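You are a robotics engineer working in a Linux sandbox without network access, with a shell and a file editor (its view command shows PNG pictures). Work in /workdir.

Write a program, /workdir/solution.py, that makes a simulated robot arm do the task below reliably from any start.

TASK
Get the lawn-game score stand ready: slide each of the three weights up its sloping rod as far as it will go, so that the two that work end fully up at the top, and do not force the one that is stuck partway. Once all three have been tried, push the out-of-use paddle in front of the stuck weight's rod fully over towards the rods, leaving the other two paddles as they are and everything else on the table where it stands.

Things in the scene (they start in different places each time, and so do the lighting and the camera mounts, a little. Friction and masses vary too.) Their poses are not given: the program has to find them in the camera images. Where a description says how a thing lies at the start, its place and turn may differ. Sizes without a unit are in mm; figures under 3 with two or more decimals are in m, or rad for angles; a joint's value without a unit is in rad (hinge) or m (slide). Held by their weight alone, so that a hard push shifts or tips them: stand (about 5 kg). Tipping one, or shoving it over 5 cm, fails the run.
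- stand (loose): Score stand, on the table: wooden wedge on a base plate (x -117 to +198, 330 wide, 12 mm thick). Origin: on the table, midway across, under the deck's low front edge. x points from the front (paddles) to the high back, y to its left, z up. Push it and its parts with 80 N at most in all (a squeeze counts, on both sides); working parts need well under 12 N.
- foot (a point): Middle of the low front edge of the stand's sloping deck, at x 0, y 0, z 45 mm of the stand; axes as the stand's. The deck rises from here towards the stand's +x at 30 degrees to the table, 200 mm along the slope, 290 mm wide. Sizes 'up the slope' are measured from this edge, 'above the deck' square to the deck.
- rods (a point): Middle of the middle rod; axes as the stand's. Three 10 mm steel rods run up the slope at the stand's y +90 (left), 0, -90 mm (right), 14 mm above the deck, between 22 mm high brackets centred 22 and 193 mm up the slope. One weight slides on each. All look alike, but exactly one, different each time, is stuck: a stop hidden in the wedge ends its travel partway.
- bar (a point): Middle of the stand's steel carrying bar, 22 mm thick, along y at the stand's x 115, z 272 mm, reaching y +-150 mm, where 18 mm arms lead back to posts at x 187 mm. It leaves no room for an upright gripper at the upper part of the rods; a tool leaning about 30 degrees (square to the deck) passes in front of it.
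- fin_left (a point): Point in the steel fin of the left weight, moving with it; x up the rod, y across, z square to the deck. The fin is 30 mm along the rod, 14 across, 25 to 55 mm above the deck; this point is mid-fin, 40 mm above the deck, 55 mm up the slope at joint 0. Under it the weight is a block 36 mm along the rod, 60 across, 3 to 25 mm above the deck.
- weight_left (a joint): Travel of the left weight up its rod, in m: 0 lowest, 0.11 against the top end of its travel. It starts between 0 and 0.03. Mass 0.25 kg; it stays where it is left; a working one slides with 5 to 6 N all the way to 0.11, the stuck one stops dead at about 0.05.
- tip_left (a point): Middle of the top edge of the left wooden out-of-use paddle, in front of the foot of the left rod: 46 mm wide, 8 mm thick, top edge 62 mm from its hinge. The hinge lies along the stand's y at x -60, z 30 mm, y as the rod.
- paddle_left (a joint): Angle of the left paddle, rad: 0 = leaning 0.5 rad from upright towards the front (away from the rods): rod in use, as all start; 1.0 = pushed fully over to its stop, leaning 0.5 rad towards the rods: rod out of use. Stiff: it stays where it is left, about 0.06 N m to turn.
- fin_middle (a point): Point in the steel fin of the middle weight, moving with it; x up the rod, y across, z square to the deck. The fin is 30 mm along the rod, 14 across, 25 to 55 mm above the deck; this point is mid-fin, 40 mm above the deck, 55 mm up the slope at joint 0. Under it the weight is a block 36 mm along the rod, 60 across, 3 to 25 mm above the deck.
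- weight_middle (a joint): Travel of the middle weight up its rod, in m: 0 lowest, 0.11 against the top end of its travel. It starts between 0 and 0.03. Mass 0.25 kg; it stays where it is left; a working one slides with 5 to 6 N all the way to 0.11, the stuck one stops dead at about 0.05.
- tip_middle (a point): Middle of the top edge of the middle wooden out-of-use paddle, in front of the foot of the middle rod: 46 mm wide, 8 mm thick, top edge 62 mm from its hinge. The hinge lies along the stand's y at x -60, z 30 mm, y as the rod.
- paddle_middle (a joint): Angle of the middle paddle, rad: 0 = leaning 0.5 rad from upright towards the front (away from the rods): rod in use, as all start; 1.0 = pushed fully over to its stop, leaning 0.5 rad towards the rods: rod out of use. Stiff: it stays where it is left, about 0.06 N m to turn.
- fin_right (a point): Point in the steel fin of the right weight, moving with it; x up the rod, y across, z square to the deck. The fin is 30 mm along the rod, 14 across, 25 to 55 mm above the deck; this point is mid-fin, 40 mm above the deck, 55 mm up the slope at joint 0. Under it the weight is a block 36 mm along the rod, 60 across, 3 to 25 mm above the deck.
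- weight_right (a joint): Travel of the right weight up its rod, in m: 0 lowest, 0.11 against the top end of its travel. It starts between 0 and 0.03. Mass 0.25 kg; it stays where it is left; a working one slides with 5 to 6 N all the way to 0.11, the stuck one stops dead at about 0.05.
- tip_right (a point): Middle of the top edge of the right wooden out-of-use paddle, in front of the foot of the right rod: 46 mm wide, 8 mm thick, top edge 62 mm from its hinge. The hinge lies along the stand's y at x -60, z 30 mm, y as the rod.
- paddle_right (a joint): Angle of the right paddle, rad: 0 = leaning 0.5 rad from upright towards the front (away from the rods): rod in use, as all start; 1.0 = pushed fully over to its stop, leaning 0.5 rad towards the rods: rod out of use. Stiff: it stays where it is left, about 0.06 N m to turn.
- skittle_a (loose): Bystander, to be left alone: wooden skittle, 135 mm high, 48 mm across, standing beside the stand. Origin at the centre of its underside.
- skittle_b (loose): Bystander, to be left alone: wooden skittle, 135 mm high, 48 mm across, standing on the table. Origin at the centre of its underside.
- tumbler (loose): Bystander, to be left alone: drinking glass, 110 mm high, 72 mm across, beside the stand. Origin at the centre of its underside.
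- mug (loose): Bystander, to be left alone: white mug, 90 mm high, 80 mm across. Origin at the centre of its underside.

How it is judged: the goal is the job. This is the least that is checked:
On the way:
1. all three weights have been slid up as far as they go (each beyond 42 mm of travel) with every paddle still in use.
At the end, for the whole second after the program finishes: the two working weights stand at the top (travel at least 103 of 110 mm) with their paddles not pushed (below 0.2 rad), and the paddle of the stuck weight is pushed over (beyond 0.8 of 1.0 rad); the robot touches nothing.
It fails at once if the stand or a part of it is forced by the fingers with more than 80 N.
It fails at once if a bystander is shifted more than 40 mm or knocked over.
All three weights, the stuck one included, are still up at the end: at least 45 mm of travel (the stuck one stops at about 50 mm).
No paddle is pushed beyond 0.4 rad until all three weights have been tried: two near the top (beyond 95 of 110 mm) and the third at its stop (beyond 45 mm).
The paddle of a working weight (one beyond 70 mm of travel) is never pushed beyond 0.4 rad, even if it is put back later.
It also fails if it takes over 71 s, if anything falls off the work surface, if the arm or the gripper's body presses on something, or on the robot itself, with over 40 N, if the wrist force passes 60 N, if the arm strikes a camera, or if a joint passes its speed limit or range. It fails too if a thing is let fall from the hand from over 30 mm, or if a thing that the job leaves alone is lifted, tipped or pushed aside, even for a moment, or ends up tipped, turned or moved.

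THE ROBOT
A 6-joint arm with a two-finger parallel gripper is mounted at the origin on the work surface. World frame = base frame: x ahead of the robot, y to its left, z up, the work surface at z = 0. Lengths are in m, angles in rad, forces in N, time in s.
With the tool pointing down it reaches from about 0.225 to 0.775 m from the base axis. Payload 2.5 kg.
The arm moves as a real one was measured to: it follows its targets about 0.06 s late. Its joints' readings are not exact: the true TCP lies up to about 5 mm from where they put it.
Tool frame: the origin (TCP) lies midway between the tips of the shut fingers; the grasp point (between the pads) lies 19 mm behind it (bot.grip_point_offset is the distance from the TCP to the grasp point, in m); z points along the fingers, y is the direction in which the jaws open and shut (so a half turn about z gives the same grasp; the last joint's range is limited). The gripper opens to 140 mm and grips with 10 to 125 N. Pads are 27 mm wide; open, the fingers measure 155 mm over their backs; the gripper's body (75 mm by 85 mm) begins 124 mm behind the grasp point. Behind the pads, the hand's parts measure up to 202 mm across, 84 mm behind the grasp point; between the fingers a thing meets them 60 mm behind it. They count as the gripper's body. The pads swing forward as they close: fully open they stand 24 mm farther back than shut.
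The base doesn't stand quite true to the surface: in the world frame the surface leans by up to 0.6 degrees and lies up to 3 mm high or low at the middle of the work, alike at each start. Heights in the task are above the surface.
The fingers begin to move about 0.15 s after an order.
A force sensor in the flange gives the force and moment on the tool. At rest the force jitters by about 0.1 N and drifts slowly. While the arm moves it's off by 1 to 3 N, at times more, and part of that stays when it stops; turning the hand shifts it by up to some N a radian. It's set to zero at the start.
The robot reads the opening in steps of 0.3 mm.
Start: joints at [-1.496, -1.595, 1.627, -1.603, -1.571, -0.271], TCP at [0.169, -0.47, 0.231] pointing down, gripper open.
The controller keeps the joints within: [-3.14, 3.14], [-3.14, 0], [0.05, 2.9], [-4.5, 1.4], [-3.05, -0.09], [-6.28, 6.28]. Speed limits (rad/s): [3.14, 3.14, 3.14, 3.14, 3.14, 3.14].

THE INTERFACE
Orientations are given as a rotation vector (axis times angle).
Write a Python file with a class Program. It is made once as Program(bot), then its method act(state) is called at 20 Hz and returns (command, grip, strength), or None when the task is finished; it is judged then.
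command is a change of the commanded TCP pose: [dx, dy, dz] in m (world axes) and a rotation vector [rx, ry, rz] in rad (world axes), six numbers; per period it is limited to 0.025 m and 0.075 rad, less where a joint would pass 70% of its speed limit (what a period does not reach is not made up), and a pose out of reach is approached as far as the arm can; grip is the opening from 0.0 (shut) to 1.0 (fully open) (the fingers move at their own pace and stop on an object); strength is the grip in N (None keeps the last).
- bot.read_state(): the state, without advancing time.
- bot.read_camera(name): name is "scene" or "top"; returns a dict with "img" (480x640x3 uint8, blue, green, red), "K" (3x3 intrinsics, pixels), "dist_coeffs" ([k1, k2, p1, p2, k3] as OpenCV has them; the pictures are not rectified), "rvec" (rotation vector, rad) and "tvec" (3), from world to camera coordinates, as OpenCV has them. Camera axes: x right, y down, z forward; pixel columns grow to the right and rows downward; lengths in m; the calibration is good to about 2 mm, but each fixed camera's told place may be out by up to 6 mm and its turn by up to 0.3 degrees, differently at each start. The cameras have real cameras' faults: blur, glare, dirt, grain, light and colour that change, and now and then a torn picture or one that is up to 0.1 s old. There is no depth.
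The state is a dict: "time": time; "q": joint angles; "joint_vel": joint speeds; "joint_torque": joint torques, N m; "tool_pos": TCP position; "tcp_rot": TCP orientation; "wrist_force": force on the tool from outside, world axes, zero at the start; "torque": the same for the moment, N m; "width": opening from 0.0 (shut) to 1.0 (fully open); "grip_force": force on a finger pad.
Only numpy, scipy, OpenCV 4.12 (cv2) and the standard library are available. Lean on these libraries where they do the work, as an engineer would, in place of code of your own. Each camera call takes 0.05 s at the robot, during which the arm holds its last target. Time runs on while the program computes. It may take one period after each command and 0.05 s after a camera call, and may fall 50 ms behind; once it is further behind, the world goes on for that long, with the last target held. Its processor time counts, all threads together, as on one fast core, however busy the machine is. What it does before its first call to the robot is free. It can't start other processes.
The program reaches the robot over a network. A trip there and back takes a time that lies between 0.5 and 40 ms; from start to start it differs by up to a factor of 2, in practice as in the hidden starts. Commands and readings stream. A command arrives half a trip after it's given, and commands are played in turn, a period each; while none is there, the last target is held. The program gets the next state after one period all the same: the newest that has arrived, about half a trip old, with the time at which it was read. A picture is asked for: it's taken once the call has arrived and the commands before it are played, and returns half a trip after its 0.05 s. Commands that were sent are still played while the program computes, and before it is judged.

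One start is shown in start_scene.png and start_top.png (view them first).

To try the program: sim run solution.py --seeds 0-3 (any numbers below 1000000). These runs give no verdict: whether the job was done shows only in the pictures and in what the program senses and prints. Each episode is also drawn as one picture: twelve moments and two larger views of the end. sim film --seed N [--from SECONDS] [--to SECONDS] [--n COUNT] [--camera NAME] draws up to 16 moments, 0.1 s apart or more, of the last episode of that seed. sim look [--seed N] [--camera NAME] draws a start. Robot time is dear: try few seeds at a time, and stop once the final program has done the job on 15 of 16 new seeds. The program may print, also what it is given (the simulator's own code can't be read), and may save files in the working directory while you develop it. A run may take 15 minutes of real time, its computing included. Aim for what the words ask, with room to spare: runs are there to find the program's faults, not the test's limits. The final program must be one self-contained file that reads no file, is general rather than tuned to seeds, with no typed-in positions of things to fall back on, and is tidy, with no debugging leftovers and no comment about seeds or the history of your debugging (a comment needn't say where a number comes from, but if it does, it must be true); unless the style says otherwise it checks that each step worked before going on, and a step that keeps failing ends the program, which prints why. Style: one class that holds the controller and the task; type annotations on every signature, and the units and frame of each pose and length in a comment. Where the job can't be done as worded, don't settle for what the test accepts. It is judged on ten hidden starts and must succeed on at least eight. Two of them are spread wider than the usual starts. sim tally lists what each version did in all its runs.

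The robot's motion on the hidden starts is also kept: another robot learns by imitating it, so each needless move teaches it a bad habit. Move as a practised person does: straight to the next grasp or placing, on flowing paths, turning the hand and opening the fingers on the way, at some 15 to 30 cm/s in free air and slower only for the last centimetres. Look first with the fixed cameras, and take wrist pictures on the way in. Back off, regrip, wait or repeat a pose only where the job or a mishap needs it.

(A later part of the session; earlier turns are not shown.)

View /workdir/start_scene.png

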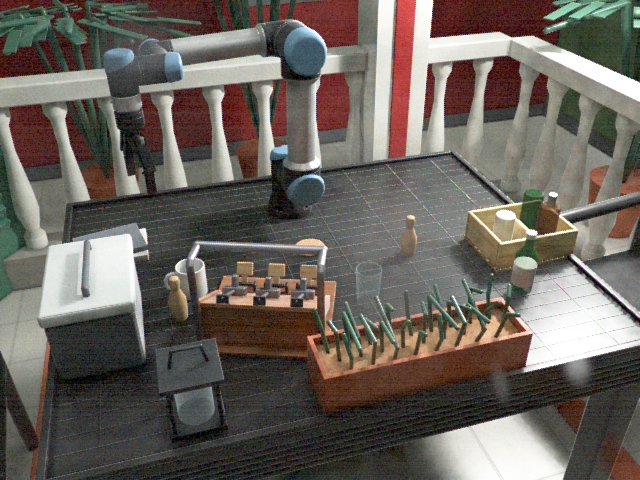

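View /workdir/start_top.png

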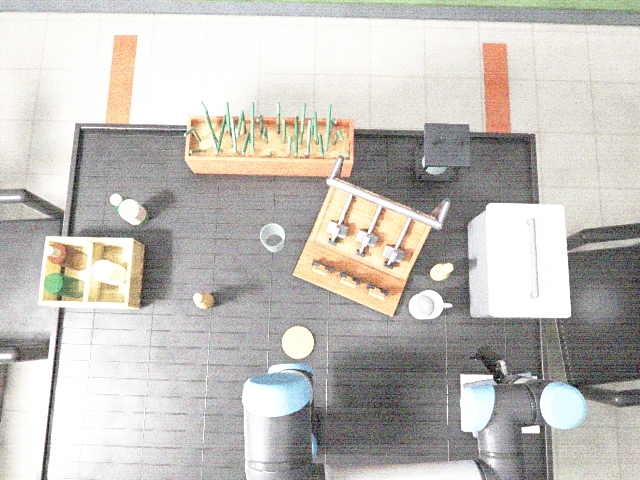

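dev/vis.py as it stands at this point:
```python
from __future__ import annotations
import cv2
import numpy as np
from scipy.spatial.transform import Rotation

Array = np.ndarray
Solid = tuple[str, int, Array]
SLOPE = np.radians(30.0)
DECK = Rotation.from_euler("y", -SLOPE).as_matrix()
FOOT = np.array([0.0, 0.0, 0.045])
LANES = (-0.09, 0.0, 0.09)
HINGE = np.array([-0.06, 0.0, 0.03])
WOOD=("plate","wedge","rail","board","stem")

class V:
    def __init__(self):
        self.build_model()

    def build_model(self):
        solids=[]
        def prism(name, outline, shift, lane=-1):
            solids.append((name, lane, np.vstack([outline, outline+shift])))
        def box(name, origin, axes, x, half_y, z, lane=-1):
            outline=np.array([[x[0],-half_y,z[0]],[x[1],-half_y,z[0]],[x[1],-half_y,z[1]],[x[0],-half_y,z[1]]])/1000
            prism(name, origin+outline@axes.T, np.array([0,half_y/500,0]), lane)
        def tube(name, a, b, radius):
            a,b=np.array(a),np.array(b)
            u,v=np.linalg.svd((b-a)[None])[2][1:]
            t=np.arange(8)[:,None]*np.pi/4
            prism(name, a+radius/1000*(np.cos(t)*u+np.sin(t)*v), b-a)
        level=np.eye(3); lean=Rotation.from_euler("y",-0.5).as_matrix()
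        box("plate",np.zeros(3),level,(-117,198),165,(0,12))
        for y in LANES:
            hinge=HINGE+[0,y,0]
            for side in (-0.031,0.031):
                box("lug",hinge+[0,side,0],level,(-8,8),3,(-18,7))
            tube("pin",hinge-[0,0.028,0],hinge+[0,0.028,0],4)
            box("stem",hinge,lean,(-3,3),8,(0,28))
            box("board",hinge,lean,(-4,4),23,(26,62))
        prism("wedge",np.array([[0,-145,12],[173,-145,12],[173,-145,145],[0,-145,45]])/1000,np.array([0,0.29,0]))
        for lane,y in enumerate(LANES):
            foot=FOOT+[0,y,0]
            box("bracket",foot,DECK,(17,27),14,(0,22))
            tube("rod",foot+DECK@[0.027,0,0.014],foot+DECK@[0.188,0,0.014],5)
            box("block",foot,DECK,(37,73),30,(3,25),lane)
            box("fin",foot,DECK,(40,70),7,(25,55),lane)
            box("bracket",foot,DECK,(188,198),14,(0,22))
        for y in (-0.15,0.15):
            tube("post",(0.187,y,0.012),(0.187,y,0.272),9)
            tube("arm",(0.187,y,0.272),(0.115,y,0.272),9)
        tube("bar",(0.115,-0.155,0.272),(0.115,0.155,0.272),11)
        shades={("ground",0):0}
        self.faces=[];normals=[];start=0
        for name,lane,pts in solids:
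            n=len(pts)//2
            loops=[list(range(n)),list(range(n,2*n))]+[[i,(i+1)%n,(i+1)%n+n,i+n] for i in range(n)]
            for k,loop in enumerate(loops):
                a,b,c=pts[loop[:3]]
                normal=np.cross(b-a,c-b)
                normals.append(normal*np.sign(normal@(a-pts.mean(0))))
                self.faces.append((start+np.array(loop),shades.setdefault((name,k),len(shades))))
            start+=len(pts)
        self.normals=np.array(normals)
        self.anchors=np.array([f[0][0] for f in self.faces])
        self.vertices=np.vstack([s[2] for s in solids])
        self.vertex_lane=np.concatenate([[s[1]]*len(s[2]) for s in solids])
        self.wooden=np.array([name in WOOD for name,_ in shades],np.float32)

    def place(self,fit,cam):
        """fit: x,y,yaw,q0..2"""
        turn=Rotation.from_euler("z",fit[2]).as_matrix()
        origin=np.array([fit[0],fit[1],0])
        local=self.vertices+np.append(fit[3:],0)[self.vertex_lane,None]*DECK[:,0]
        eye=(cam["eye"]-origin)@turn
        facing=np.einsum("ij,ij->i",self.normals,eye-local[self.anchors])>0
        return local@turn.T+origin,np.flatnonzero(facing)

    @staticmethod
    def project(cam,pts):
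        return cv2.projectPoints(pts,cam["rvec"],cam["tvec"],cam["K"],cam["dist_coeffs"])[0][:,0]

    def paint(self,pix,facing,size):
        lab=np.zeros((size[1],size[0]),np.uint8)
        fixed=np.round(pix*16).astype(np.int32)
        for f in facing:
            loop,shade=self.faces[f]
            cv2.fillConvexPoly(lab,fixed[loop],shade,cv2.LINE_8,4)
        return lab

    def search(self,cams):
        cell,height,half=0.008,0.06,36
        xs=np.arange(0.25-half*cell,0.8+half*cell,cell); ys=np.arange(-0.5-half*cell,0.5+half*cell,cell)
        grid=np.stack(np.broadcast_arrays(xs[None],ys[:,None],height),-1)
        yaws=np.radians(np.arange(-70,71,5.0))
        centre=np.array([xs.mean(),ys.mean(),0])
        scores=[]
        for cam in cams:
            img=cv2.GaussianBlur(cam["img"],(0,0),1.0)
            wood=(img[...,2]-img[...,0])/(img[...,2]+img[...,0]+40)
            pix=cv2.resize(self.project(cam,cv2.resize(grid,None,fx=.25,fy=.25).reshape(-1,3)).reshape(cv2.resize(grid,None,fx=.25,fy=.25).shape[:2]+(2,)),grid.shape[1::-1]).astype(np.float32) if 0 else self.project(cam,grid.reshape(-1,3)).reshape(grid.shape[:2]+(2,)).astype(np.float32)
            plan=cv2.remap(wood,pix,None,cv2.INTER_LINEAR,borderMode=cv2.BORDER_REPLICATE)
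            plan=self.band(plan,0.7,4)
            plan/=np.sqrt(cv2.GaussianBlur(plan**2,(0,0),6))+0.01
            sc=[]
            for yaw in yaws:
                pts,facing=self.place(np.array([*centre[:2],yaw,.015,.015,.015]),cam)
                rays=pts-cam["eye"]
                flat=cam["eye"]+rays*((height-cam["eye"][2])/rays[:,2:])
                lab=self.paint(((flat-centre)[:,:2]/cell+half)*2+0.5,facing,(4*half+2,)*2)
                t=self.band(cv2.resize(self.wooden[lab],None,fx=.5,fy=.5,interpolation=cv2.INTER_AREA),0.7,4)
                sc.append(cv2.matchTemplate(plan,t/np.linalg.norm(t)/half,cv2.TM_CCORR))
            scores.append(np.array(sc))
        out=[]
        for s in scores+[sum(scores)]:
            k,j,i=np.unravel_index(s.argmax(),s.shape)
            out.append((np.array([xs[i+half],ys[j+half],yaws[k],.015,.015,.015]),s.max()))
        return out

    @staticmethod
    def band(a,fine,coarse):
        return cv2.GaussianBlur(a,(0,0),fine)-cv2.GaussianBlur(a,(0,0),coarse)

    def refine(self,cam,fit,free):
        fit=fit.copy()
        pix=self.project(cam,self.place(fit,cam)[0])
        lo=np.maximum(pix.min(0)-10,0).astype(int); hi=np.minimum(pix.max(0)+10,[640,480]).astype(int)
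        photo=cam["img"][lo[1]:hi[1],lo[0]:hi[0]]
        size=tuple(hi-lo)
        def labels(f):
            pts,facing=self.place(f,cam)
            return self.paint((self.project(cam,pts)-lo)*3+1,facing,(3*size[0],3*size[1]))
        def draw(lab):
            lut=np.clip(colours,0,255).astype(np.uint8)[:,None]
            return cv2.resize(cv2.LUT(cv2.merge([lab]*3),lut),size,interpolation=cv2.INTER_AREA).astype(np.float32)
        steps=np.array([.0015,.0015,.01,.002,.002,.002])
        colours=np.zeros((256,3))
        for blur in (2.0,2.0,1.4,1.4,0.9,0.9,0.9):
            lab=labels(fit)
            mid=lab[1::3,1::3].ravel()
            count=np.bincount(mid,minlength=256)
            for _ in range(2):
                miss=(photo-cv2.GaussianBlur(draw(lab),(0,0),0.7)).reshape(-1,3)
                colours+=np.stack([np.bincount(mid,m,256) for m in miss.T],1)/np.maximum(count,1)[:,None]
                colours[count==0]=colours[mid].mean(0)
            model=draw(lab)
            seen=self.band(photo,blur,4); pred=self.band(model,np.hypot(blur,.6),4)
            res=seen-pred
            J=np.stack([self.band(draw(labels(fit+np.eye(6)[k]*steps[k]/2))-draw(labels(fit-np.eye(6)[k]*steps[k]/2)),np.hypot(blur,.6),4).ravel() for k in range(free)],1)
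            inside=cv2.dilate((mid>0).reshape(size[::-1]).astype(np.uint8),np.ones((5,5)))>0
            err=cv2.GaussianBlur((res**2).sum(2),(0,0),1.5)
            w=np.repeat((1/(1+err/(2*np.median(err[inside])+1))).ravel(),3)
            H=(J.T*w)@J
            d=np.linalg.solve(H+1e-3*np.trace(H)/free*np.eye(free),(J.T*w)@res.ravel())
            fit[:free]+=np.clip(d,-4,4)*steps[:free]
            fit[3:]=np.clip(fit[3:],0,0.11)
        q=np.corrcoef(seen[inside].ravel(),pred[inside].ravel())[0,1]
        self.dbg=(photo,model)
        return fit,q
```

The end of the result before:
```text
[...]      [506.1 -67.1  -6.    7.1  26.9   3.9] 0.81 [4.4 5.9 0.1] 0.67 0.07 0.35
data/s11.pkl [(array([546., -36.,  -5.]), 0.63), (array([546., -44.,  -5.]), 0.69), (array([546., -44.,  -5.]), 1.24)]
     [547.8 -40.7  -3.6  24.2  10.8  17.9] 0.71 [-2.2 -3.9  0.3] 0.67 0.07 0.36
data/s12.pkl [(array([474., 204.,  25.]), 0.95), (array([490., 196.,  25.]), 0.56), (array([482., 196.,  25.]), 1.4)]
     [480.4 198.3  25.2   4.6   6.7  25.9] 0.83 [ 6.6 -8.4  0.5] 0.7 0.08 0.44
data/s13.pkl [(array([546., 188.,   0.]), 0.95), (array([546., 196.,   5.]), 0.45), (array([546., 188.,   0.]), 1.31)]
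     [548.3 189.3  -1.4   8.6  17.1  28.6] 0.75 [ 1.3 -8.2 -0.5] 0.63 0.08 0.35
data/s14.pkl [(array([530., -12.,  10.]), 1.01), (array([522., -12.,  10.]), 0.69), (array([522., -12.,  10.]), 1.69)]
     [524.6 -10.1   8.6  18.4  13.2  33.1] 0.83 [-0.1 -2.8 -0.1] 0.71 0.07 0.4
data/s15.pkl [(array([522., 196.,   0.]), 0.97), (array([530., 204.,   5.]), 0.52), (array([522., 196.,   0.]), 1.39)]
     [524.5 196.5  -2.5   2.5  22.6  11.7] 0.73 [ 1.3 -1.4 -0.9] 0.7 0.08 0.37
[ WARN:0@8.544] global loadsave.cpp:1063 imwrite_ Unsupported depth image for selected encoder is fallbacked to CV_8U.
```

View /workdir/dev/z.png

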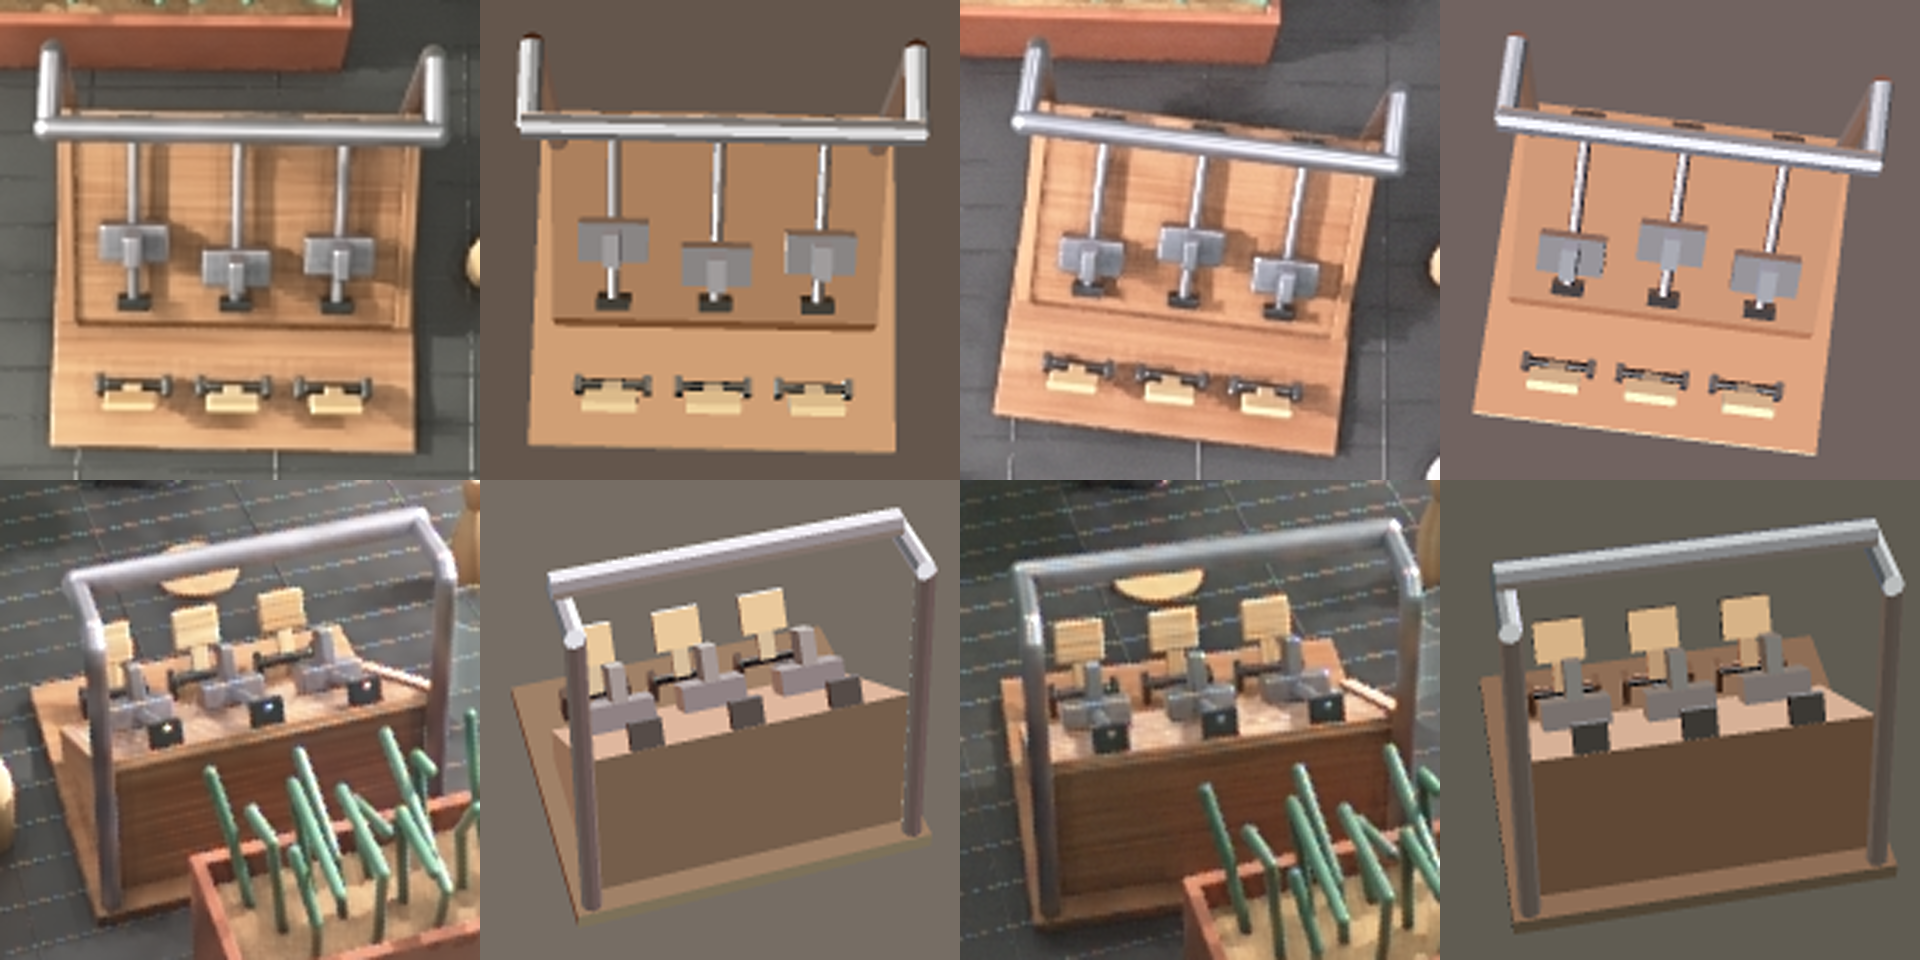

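```bash
cd /workdir; cat > solution.py <<'E'
"""Get the lawn-game score stand ready.

A model of the stand is fitted to both fixed cameras. The shut fingertips then push each weight up
its rod until the wrist feels a stop, and push over the paddle of the weight that stopped short.

Lengths are in m, angles in rad and forces in N unless a comment says otherwise. Frames:
  world: the robot's base frame.
  stand: origin on the table under the deck's low edge; x to the back, y left, z up.
  deck:  origin at the middle of that edge; x up the slope, y left, z square to the deck.
"""
from __future__ import annotations

from collections.abc import Generator
from typing import Any, TypeVar

import cv2
import numpy as np
from scipy.interpolate import BSpline
from scipy.spatial.transform import Rotation, Slerp

T = TypeVar("T")
Array = np.ndarray
Camera = dict[str, Any]  # as read_camera gives it, plus "eye": the camera's place (m, world)
Command = tuple[Array, float, float]
Steps = Generator[Command, None, T]  # a motion: yields one command a period, then returns a T

PERIOD = 0.05  # s

# The stand.
SLOPE = np.radians(30.0)
DECK = Rotation.from_euler("y", -SLOPE).as_matrix()  # deck axes in the stand frame
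FOOT = np.array([0.0, 0.0, 0.045])  # deck origin (m, stand)
LANES = {"right": -0.09, "middle": 0.0, "left": 0.09}  # y of each rod and paddle (m, stand)
FIN_FACE = 0.040  # x of a fin's lower face at travel 0 (m, deck)
STUCK_TRAVEL, FULL_TRAVEL = 0.050, 0.110  # m along the rod
HINGE = np.array([-0.06, 0.0, 0.03])  # middle paddle's hinge (m, stand)
PADDLE_LEAN = 0.5  # rad from upright, at either end of its swing
PADDLE_LENGTH, PADDLE_HALF_THICKNESS = 0.062, 0.004  # m

# The hand. Its "nose" is the forward edge of the shut fingertips, which does all the pushing.
NOSE = np.array([-0.0135, 0.0, 0.0])  # m, tool frame
WEIGHT_LEAN = np.radians(34.0)  # from upright: the hand passes in front of the carrying bar
PADDLE_HAND_LEAN = np.radians(12.0)  # from upright: the hand stays over the base plate
FIN_HEIGHT = 0.038  # nose above the deck while it pushes a fin (m)
PADDLE_HEIGHT = 0.070  # nose above the table while it pushes a paddle (m)
RUN_UP = 0.015  # gap left before a part is touched; covers camera and arm errors (m)
GRIP, STRENGTH = 0.0, 10.0

FREE_SPEED, SLIDE_SPEED, TOUCH_SPEED, CREEP_SPEED = 0.28, 0.08, 0.03, 0.010  # m/s
ACCELERATION = 0.7  # m/s^2


class Program:
    """Finds the stand, tries its three weights and marks the stuck one."""

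    def __init__(self, bot: Any) -> None:
        self.bot = bot
        self.build_model()
        self.state: dict[str, Any] = {}
        self.target = np.zeros(3)  # commanded nose position (m, world)
        self.attitude = Rotation.identity()  # commanded tool orientation (world)
        self.origin = np.zeros(3)  # stand origin (m, world)
        self.heading = Rotation.identity()  # stand axes (world)
        self.script = self.job()
        self.log = []

    def act(self, state: dict[str, Any]) -> Command | None:
        self.state = state
        c = next(self.script, None)
        self.log.append((state, self.target.copy()))
        if c is None:
            import pickle
            pickle.dump((self.log, self.origin, self.heading.as_matrix()), open(f"/workdir/dev/log_{self.origin[1]*1000:.0f}.pkl", "wb"))
        return c

    def job(self) -> Steps[None]:
        self.attitude = Rotation.from_rotvec(self.state["tcp_rot"])
        self.target = self.nose()
        travels = self.look()
        print(self.origin, self.heading.as_rotvec(), travels)
        up = self.heading.apply(DECK[:, 0])
        ends = []
        for k, (name, y) in enumerate(LANES.items()):
            x = FIN_FACE + travels[k] - RUN_UP
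            if k == 0:
                above = self.on_deck(x - 0.02, y, 0.16)
                via = [np.append(0.5 * (self.target + above)[:2], 0.30), above, self.on_deck(x - 0.015, y, FIN_HEIGHT)]
            else:
                via = [self.on_deck(x + 0.01, y - 0.09, FIN_HEIGHT + 0.012), self.on_deck(x - 0.025, y - 0.06, FIN_HEIGHT + 0.012), self.on_deck(x - 0.02, y, FIN_HEIGHT)]
            yield from self.travel(via + [self.on_deck(x, y, FIN_HEIGHT)], self.hand(WEIGHT_LEAN), TOUCH_SPEED)
            f0 = self.state["wrist_force"]
            while x < FIN_FACE + 0.125:
                f = (f0 - self.state["wrist_force"]) @ up
                if f > 11:
                    break
                q = x - FIN_FACE
                v = CREEP_SPEED if (0.04 < q < 0.06 or q > 0.1) else TOUCH_SPEED
                x += v * PERIOD
                yield self.step(self.on_deck(x, y, FIN_HEIGHT), self.attitude)
            for _ in range(6):
                yield self.step(self.target, self.attitude)
            ends.append(x - FIN_FACE)
            print(name, ends[-1], self.state["time"])
        y = list(LANES.values())[int(np.argmin(ends))]
        x = -0.093 - RUN_UP
        via = [self.on_deck(FIN_FACE + ends[-1] - 0.05, 0.09, 0.08), self.on_stand(x - 0.005, y, 0.15), self.on_stand(x - 0.01, y, PADDLE_HEIGHT), self.on_stand(x, y, PADDLE_HEIGHT)]
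        yield from self.travel(via, self.hand(PADDLE_HAND_LEAN), TOUCH_SPEED)
        f0 = self.state["wrist_force"]
        while x < -0.028:
            if (f0 - self.state["wrist_force"]) @ self.heading.apply([1, 0, 0]) > 6:
                break
            x += PERIOD * (TOUCH_SPEED if x < -0.055 else CREEP_SPEED)
            yield self.step(self.on_stand(x, y, PADDLE_HEIGHT), self.attitude)
        print("paddle", x)
        yield from self.travel([self.on_stand(x - 0.025, y, PADDLE_HEIGHT + 0.005), self.on_stand(x - 0.03, y, 0.13)], self.attitude, 0.0)

    # ---- Motion ----

    def on_stand(self, x: float, y: float, z: float) -> Array:
        """World position (m) of a point in the stand frame (m)."""
        return self.origin + self.heading.apply([x, y, z])

    def on_deck(self, x: float, y: float, z: float) -> Array:
        """World position (m) of a point in the deck frame (m)."""
        return self.on_stand(*(FOOT + DECK @ [x, y, z]))

    def hand(self, lean: float) -> Rotation:
        """Tool orientation (world): jaws across the rods, leaning back by `lean` (rad)."""
        return self.heading * Rotation.from_euler("y", np.pi - lean)

    def nose(self) -> Array:
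        """Measured nose position (m, world)."""
        return self.state["tool_pos"] + Rotation.from_rotvec(self.state["tcp_rot"]).apply(NOSE)

    def step(self, nose: Array, attitude: Rotation) -> Command:
        """The command that takes the nose to `nose` (m, world) and the tool to `attitude`."""
        shift = (nose - attitude.apply(NOSE)) - (self.target - self.attitude.apply(NOSE))
        turn = (attitude * self.attitude.inv()).as_rotvec()
        self.target, self.attitude = nose, attitude
        return np.concatenate([shift, turn]), GRIP, STRENGTH

    def travel(self, points: list[Array], attitude: Rotation, end_speed: float) -> Steps[None]:
        """Sweep the nose along a spline with control `points` (m, world), turning on the way."""
        control = np.array([self.target, *points])
        degree = min(3, len(points))
        knots = np.r_[[0] * degree, np.linspace(0, 1, len(control) - degree + 1), [1] * degree]
        path = BSpline(knots, control, degree)(np.linspace(0, 1, 200))
        arc = np.r_[0, np.cumsum(np.linalg.norm(np.diff(path, axis=0), axis=1))]
        tangent = np.gradient(path, arc, axis=0)
        curvature = np.linalg.norm(np.gradient(tangent, arc, axis=0), axis=1)
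        limit = np.minimum(FREE_SPEED**2, ACCELERATION / (curvature + 1e-6))
        limit[0], limit[-1] = 0.0, end_speed**2
        speed = np.sqrt(np.min(limit + 2 * ACCELERATION * np.abs(arc[:, None] - arc), axis=1))
        clock = np.r_[0, np.cumsum(2 * np.diff(arc) / (speed[1:] + speed[:-1]))]
        turning = Slerp([0, 1], Rotation.concatenate([self.attitude, attitude]))
        count = int(np.ceil(clock[-1] / PERIOD))
        for share in np.arange(1, count + 1) / count:
            nose = np.array([np.interp(share * clock[-1], clock, axis) for axis in path.T])
            turned = min(1.0, share / 0.85)
            yield self.step(nose, turning(turned**2 * (3 - 2 * turned)))

    def look(self):
        cams=[]
        for c in ("top","scene"):
            shots=[self.bot.read_camera(c) for _ in range(3)]
            cam=dict(shots[0]);cam['img']=np.median([x['img'] for x in shots],0).astype('f4');cam['eye']=-cv2.Rodrigues(cam['rvec'])[0].T@cam['tvec'];cams.append(cam)
        a,qa=self.refine(cams[0],self.search(cams)[2][0],6);b,qb=self.refine(cams[1],a,3)
        print(a,b,qa,qb)
        p=a[:3]+(b-a)[:3]*[0.25,0.45,0.3]
        self.origin=np.array([p[0],p[1],0]);self.heading=Rotation.from_euler("z",p[2])
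        return a[3:]
E
python3 - <<'E'
v=open('dev/vis.py').read()
v=v[v.index('    def build_model'):].replace('in LANES','in LANES.values()').replace('enumerate(LANES)','enumerate(LANES.values())').replace('in WOOD','in ("plate","wedge","board","stem")').replace('(26,62)','(31,62)').replace('(0,28)','(0,31)')
open('dev/t1.py','w').write(open('solution.py').read()+'\n'+v)
E
sim run dev/t1.py --seeds 0-1; ls pics dev
```

```text
seed 0: ran (27.15 s, 0.36 s of it while the program computed)
  peaks (forces smoothed over 0.04 s; joint_speed as a share of its limit): {'wrist_N': 20.91, 'joint_speed': 0.69}
  printed:
    [ 0.50167952 -0.14249049 -0.41354256  0.01325192  0.00925716  0.01595514] [ 0.48503937 -0.13650627 -0.40820916  0.01325192  0.00925716  0.01595514] 0.7755544828122276 0.730903216914068
    [ 0.49751948 -0.13979759  0.        ] [ 0.          0.         -0.41194254] [0.01325192 0.00925716 0.01595514]
    right 0.1107519215964062 8.925
    middle 0.05375715872828465 13.375
    left 0.11245514030312861 20.475
    paddle -0.03949999999999994
seed 1: ran (27.82 s, 0.33 s of it while the program computed)
  peaks (forces smoothed over 0.04 s; joint_speed as a share of its limit): {'wrist_N': 16.83, 'joint_speed': 0.55}
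  printed:
    [0.50954062 0.02466535 0.12062207 0.02309498 0.00860738 0.0063273 ] [0.51365154 0.01505107 0.12907373 0.02309498 0.00860738 0.0063273 ] 0.8662795537063254 0.7404403685257676
    [0.51056835 0.02033892 0.        ] [0.         0.         0.12315757] [0.02309498 0.00860738 0.0063273 ]
    right 0.1105949789341732 8.9083
    middle 0.11160738188343447 16.5083
    left 0.05532729861095686 21.2083
    paddle -0.03799999999999994
seed 0 drawn, picture: /workdir/pics/film_18_0.png
seed 1 drawn, picture: /workdir/pics/film_18_1.png
2 run
dev:
S.png
T.png
data
grab.py
log_-140.pkl
log_20.pkl
t1.py
tv.py
vis.py
z.png

pics:
film_18_0.png
film_18_1.png
look_1.png
look_2.png
look_3.png
```

View /workdir/pics/film_18_0.png

```bash
cd /workdir; cat > dev/pl.py <<'E'
import sys,pickle,cv2,numpy as np
from scipy.spatial.transform import Rotation as R
D=R.from_euler('y',-np.pi/6).as_matrix()
ims=[]
for f in sys.argv[1:]:
    log,o,H=pickle.load(open(f,'rb'))
    t=np.array([s['time'] for s,_ in log]);F=np.array([s['wrist_force'] for s,_ in log])@H@D
    P=np.array([s['tool_pos']+R.from_rotvec(s['tcp_rot']).apply([-.0135,0,0]) for s,_ in log])
    T=np.array([x for _,x in log]);E=(T-P)@H@D
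    V=np.r_[0,np.linalg.norm(np.diff(T,axis=0),axis=1)/.05]
    P=((P-o)@H-[0,0,.045])@D
    im=np.full((500,1800,3),255,'u1');X=t/t[-1]*1790
    for g in range(-20,30,5): cv2.line(im,(0,300-g*10),(1800,300-g*10),(220,)*3);cv2.putText(im,str(g),(0,300-g*10),0,.4,0)
    for g in range(int(t[-1])+1): x=int(g/t[-1]*1790);cv2.line(im,(x,0),(x,500),(235,)*3);cv2.putText(im,str(g),(x,495),0,.4,0)
    for y,c in((-F[:,0],(0,0,255)),(F[:,1],(0,160,0)),(F[:,2],(255,0,0)),((P[:,0]-.04)*100,(0,0,0)),(V*100-20,(200,0,200))):
        cv2.polylines(im,[np.c_[X,300-10*y].astype('i4')],False,c,1,cv2.LINE_AA)
    cv2.putText(im,f,(50,20),0,.6,0);ims.append(im)
    if len(sys.argv)==2:
        for i in range(len(t)):
            if -F[max(0,i-5):i+5,0].min()>10: print(f'{t[i]:.2f} q={P[i,0]*1e3-40:.2f} E={E[i].round(4)*1e3} F={F[i].round(1)} w={log[i][0]["width"]:.3f}')
cv2.imwrite('dev/z.png',np.vstack(ims))
E
python3 dev/pl.py dev/log_-140.pkl; python3 dev/pl.py dev/log_*.pkl
```

View /workdir/dev/z.png

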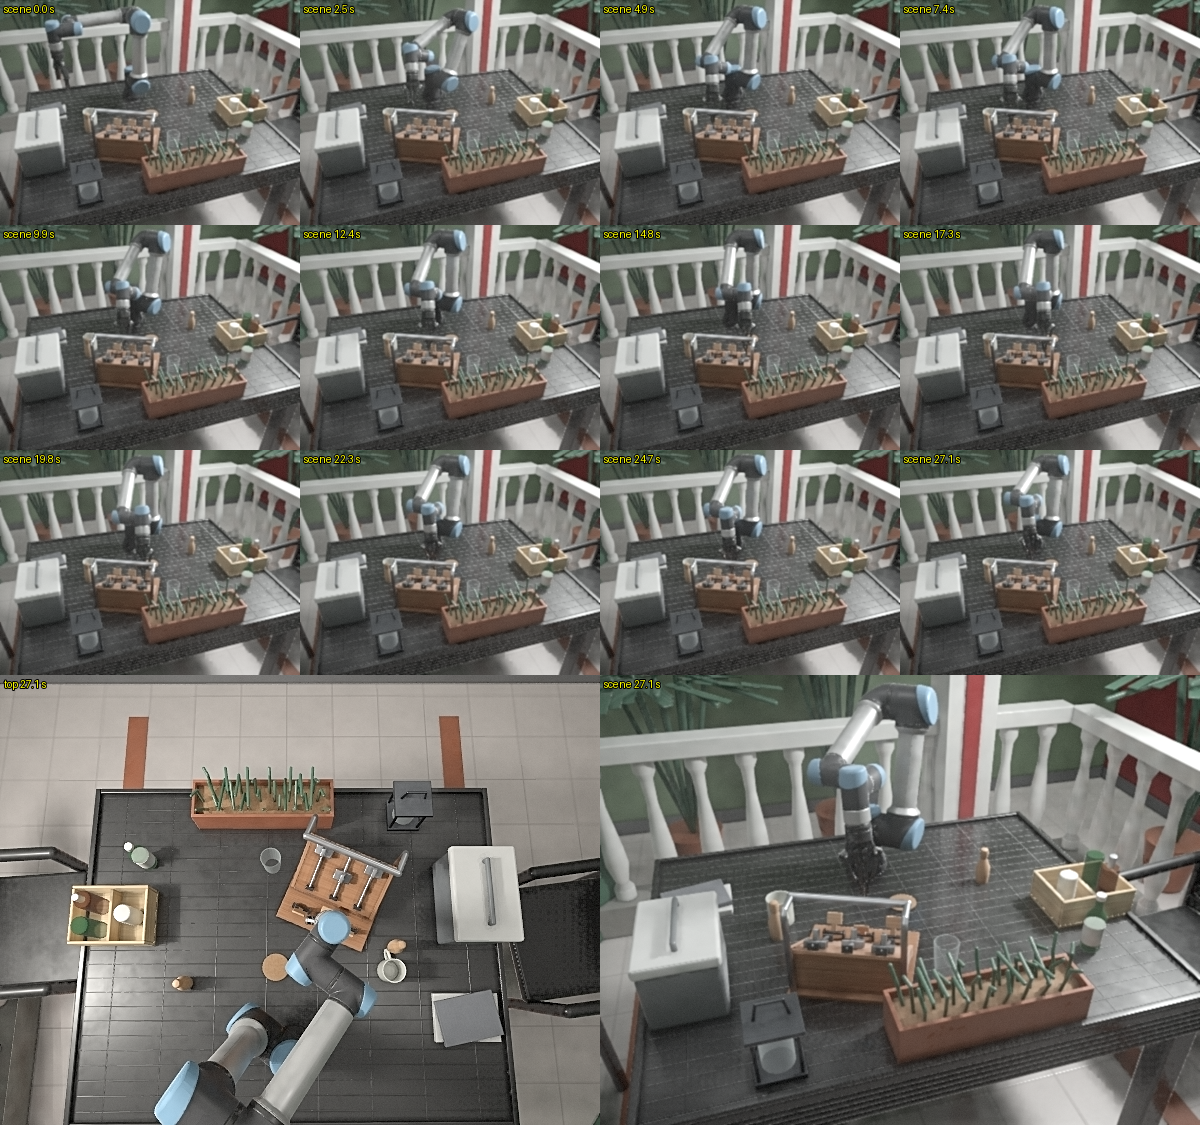

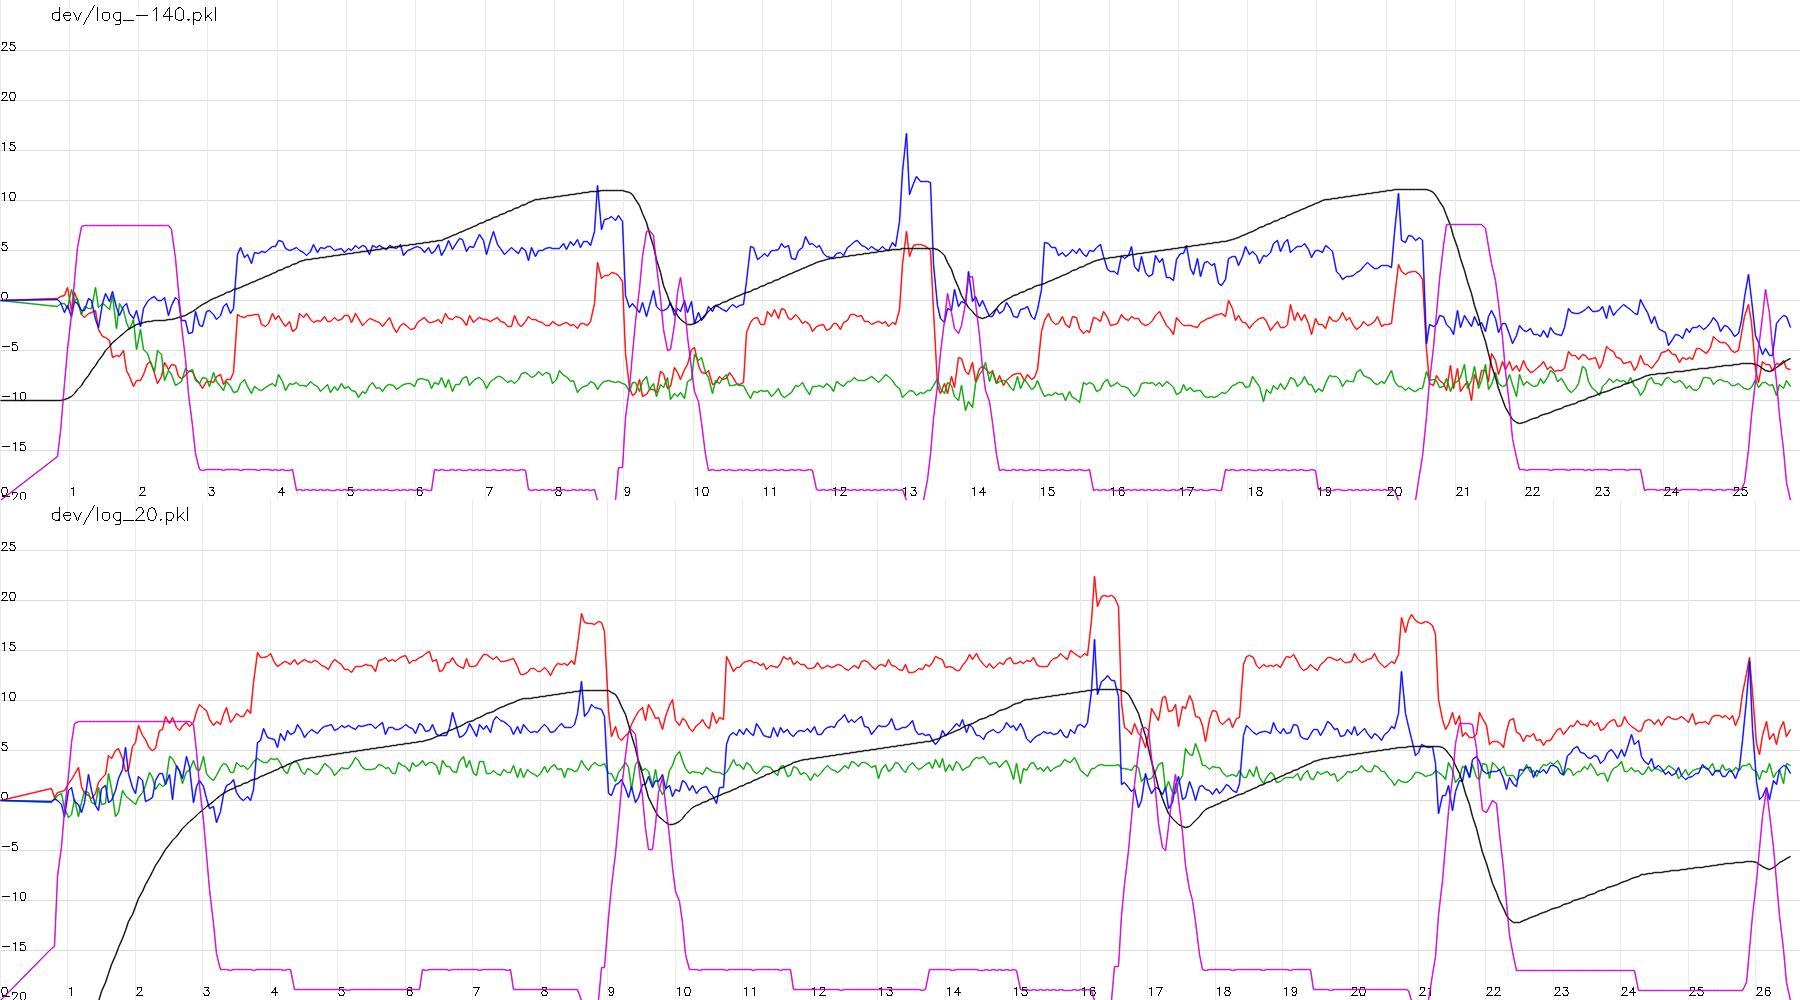

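```bash
cd /workdir; python3 - <<'E'
import pickle,numpy as np
from scipy.spatial.transform import Rotation as R
np.set_printoptions(precision=2,suppress=True,linewidth=200)
D=R.from_euler('y',-np.pi/6).as_matrix()
for f,ws in (('dev/log_-140.pkl',[(3.25,3.6),(8.4,8.8),(12.8,13.3)]),('dev/log_20.pkl',[(20.55,20.95),(25.7,26.1)])):
    log,o,H=pickle.load(open(f,'rb'))
    for a,b in ws:
        for s,T in log:
            if a<s['time']<b:
                P=s['tool_pos']+R.from_rotvec(s['tcp_rot']).apply([-.0135,0,0])
                g=lambda P:(((P-o)@H-[0,0,.045])@D-[.04,0,0])*1e3
                print(round(s['time'],2),g(P),g(T),s['wrist_force']@H@D,s['torque']@H@D,s['width'])
        print()
    q=np.array([s['q'] for s,_ in log]);v=np.array([s['joint_vel'] for s,_ in log]);print(q.min(0),q.max(0),abs(v).max(0),[log[i][0]['time'] for i in abs(v).argmax(0)])
    print([round(s['width'],2) for s,_ in log[:60:4]])
E
sim film --seed 0 --from 1 --to 4 --n 8 --camera top; sim film --seed 1 --from 7.5 --to 9 --n 2 --camera scene
```

```text
3.27 [  7.34 -86.38  37.67] [ 11.75 -90.    38.  ] [ 7.95 -8.15 -0.32] [-0.43  0.72  0.12] 0.0
3.33 [  8.84 -86.38  37.67] [ 13.25 -90.    38.  ] [ 7.94 -8.68 -1.31] [-0.42  0.73  0.12] 0.0
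3.38 [ 10.33 -86.38  37.67] [ 14.75 -90.    38.  ] [ 7.28 -9.2  -0.86] [-0.42  0.78  0.12] 0.0
3.42 [ 11.37 -86.42  37.51] [ 16.25 -90.    38.  ] [ 1.48 -9.16  4.55] [-0.4   2.51  0.26] -0.0
3.48 [ 12.81 -86.41  37.51] [ 17.75 -90.    38.  ] [ 1.68 -8.36  5.22] [-0.37  2.46  0.25] -0.0
3.52 [ 14.31 -86.41  37.51] [ 19.25 -90.    38.  ] [ 1.77 -7.95  4.27] [-0.35  2.45  0.25] -0.0
3.58 [ 15.83 -86.42  37.52] [ 20.75 -90.    38.  ] [ 1.58 -8.63  4.53] [-0.34  2.45  0.27] -0.0

8.43 [107.09 -86.36  37.63] [109.25 -90.    38.  ] [ 2.35 -8.6   5.83] [-0.2   2.39  0.26] -0.0
8.47 [107.58 -86.36  37.63] [109.75 -90.    38.  ] [ 2.59 -8.53  5.83] [-0.2   2.37  0.27] -0.0
8.53 [108.09 -86.36  37.63] [110.25 -90.    38.  ] [ 2.12 -8.12  5.45] [-0.2   2.36  0.27] -0.0
8.57 [108.58 -86.37  37.63] [110.75 -90.    38.  ] [ 0.4  -8.35  6.81] [-0.2   2.99  0.31] -0.0
8.62 [108.78 -86.4   37.54] [110.75 -90.    38.  ] [-3.76 -8.98 11.43] [-0.14  4.28  0.43] -0.0
8.68 [109.09 -86.38  37.48] [110.75 -90.    38.  ] [-2.18 -8.37  7.01] [-0.13  3.82  0.39] -0.0
8.72 [109.29 -86.36  37.41] [110.75 -90.    38.  ] [-2.45 -8.16  8.01] [-0.16  3.96  0.4 ] -0.0
8.78 [109.29 -86.36  37.39] [110.75 -90.    38.  ] [-2.43 -8.09  8.1 ] [-0.14  3.99  0.41] -0.0

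12.82 [49.53  3.69 37.59] [51.76  0.   38.  ] [ 2.7  -7.6   4.97] [-0.24  2.35  0.27] -0.0
12.88 [50.01  3.7  37.58] [52.26  0.   38.  ] [ 2.2  -8.06  5.75] [-0.25  2.43  0.28] -0.0
12.93 [50.51  3.69 37.58] [52.76  0.   38.  ] [ 2.5  -8.57  5.31] [-0.28  2.42  0.27] -0.0
12.97 [50.92  3.69 37.56] [53.26 -0.   38.  ] [ 0.94 -8.8   7.83] [-0.29  3.09  0.33] -0.0
13.03 [51.18  3.67 37.49] [53.76  0.   38.  ] [-3.53 -9.76 12.8 ] [-0.34  4.38  0.43] -0.0
13.07 [51.39  3.65 37.43] [53.76  0.   38.  ] [-6.82 -9.35 16.66] [-0.36  5.43  0.51] -0.0
13.12 [51.75  3.69 37.37] [53.76  0.   38.  ] [-4.34 -9.07 10.54] [-0.35  4.7   0.46] -0.0
13.18 [51.93  3.69 37.3 ] [53.76  0.   38.  ] [-5.44 -9.14 11.68] [-0.37  4.94  0.47] -0.0
13.22 [51.92  3.69 37.27] [53.76  0.   38.  ] [-5.51 -9.57 12.32] [-0.37  4.96  0.47] -0.0
13.28 [51.94  3.71 37.27] [53.76  0.   38.  ] [-5.52 -9.21 11.85] [-0.34  4.94  0.47] -0.0

[-1.5  -2.11  1.61 -2.83 -1.57 -0.27] [-0.41 -1.54  2.51 -1.45 -1.12  2.87] [0.73 0.84 0.95 1.61 0.48 2.17] [2.425, 2.625, 2.125, 2.425, 1.525, 2.175]
[1.0, 0.97, 0.62, 0.26, 0.0, 0.0, 0.0, 0.0, 0.0, 0.0, 0.0, 0.0, 0.0, 0.0, -0.0]
20.56 [50.65 90.03 37.88] [52.33 90.   38.  ] [-13.51   2.26   6.87] [ 0.02  2.71 -0.  ] -0.0
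20.61 [51.15 90.03 37.88] [52.83 90.   38.  ] [-13.83   1.94   7.31] [0.03 2.79 0.02] -0.0
20.66 [51.62 90.03 37.86] [53.33 90.   38.  ] [-13.7    1.46   7.14] [ 0.    2.81 -0.  ] -0.0
20.71 [52.09 90.02 37.85] [53.83 90.   38.  ] [-14.59   2.06   8.67] [0.01 3.14 0.01] -0.0
20.76 [52.43 90.03 37.8 ] [54.33 90.   38.  ] [-18.28   1.83  12.89] [-0.02  4.13  0.01] -0.0
20.81 [52.77 90.05 37.73] [54.83 90.   38.  ] [-16.73   1.77   8.69] [0.01 3.79 0.01] -0.0
20.86 [53.07 90.06 37.62] [55.33 90.   38.  ] [-17.94   1.9    7.4 ] [0.02 4.06 0.01] -0.0
20.91 [53.42 90.08 37.52] [55.33 90.   38.  ] [-18.51   2.1    6.1 ] [0.02 4.18 0.01] -0.0

25.71 [-62.66  90.03  41.71] [-61.27  90.    41.15] [-7.43  3.22  2.2 ] [-0.    1.   -0.01] 0.0
25.76 [-62.24  90.03  41.45] [-60.84  90.    40.9 ] [-8.41  2.91  3.21] [-0.01  1.26 -0.01] 0.0
25.81 [-62.04  90.03  41.19] [-60.41  90.    40.65] [-10.65   3.48   5.97] [-0.02  2.11  0.  ] -0.0
25.86 [-61.86  90.02  40.94] [-61.04  90.    41.23] [-12.62   3.45  10.09] [ 0.    3.19 -0.02] 0.0
25.91 [-61.71  90.03  40.75] [-62.8   90.    43.07] [-14.24   3.66  13.82] [ 0.05  4.07 -0.  ] 0.0
25.96 [-61.94  89.99  41.01] [-65.25  90.    46.53] [-10.79   3.09   7.14] [-0.02  2.54  0.  ] 0.0
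26.01 [-62.69  90.03  42.24] [-67.61  90.    51.97] [-5.61  2.8   1.81] [ 0.    0.27 -0.  ] 0.0
26.06 [-64.43  90.    45.01] [-68.96  90.    59.41] [-4.56  2.01  0.03] [ 0.    0.31 -0.  ] 0.0

[-1.5  -2.11  1.62 -2.88 -1.57 -0.27] [-0.11 -1.58  2.57 -1.38 -1.04  2.94] [0.79 0.86 0.75 1.51 0.48 1.72] [2.7083, 2.9583, 2.3583, 2.7583, 1.9083, 2.4583]
[1.0, 0.96, 0.6, 0.24, 0.0, 0.0, 0.0, 0.0, 0.0, 0.0, 0.0, 0.0, 0.0, 0.0, 0.0]
picture: /workdir/pics/part_0_0.png
picture: /workdir/pics/part_1_1.png
```

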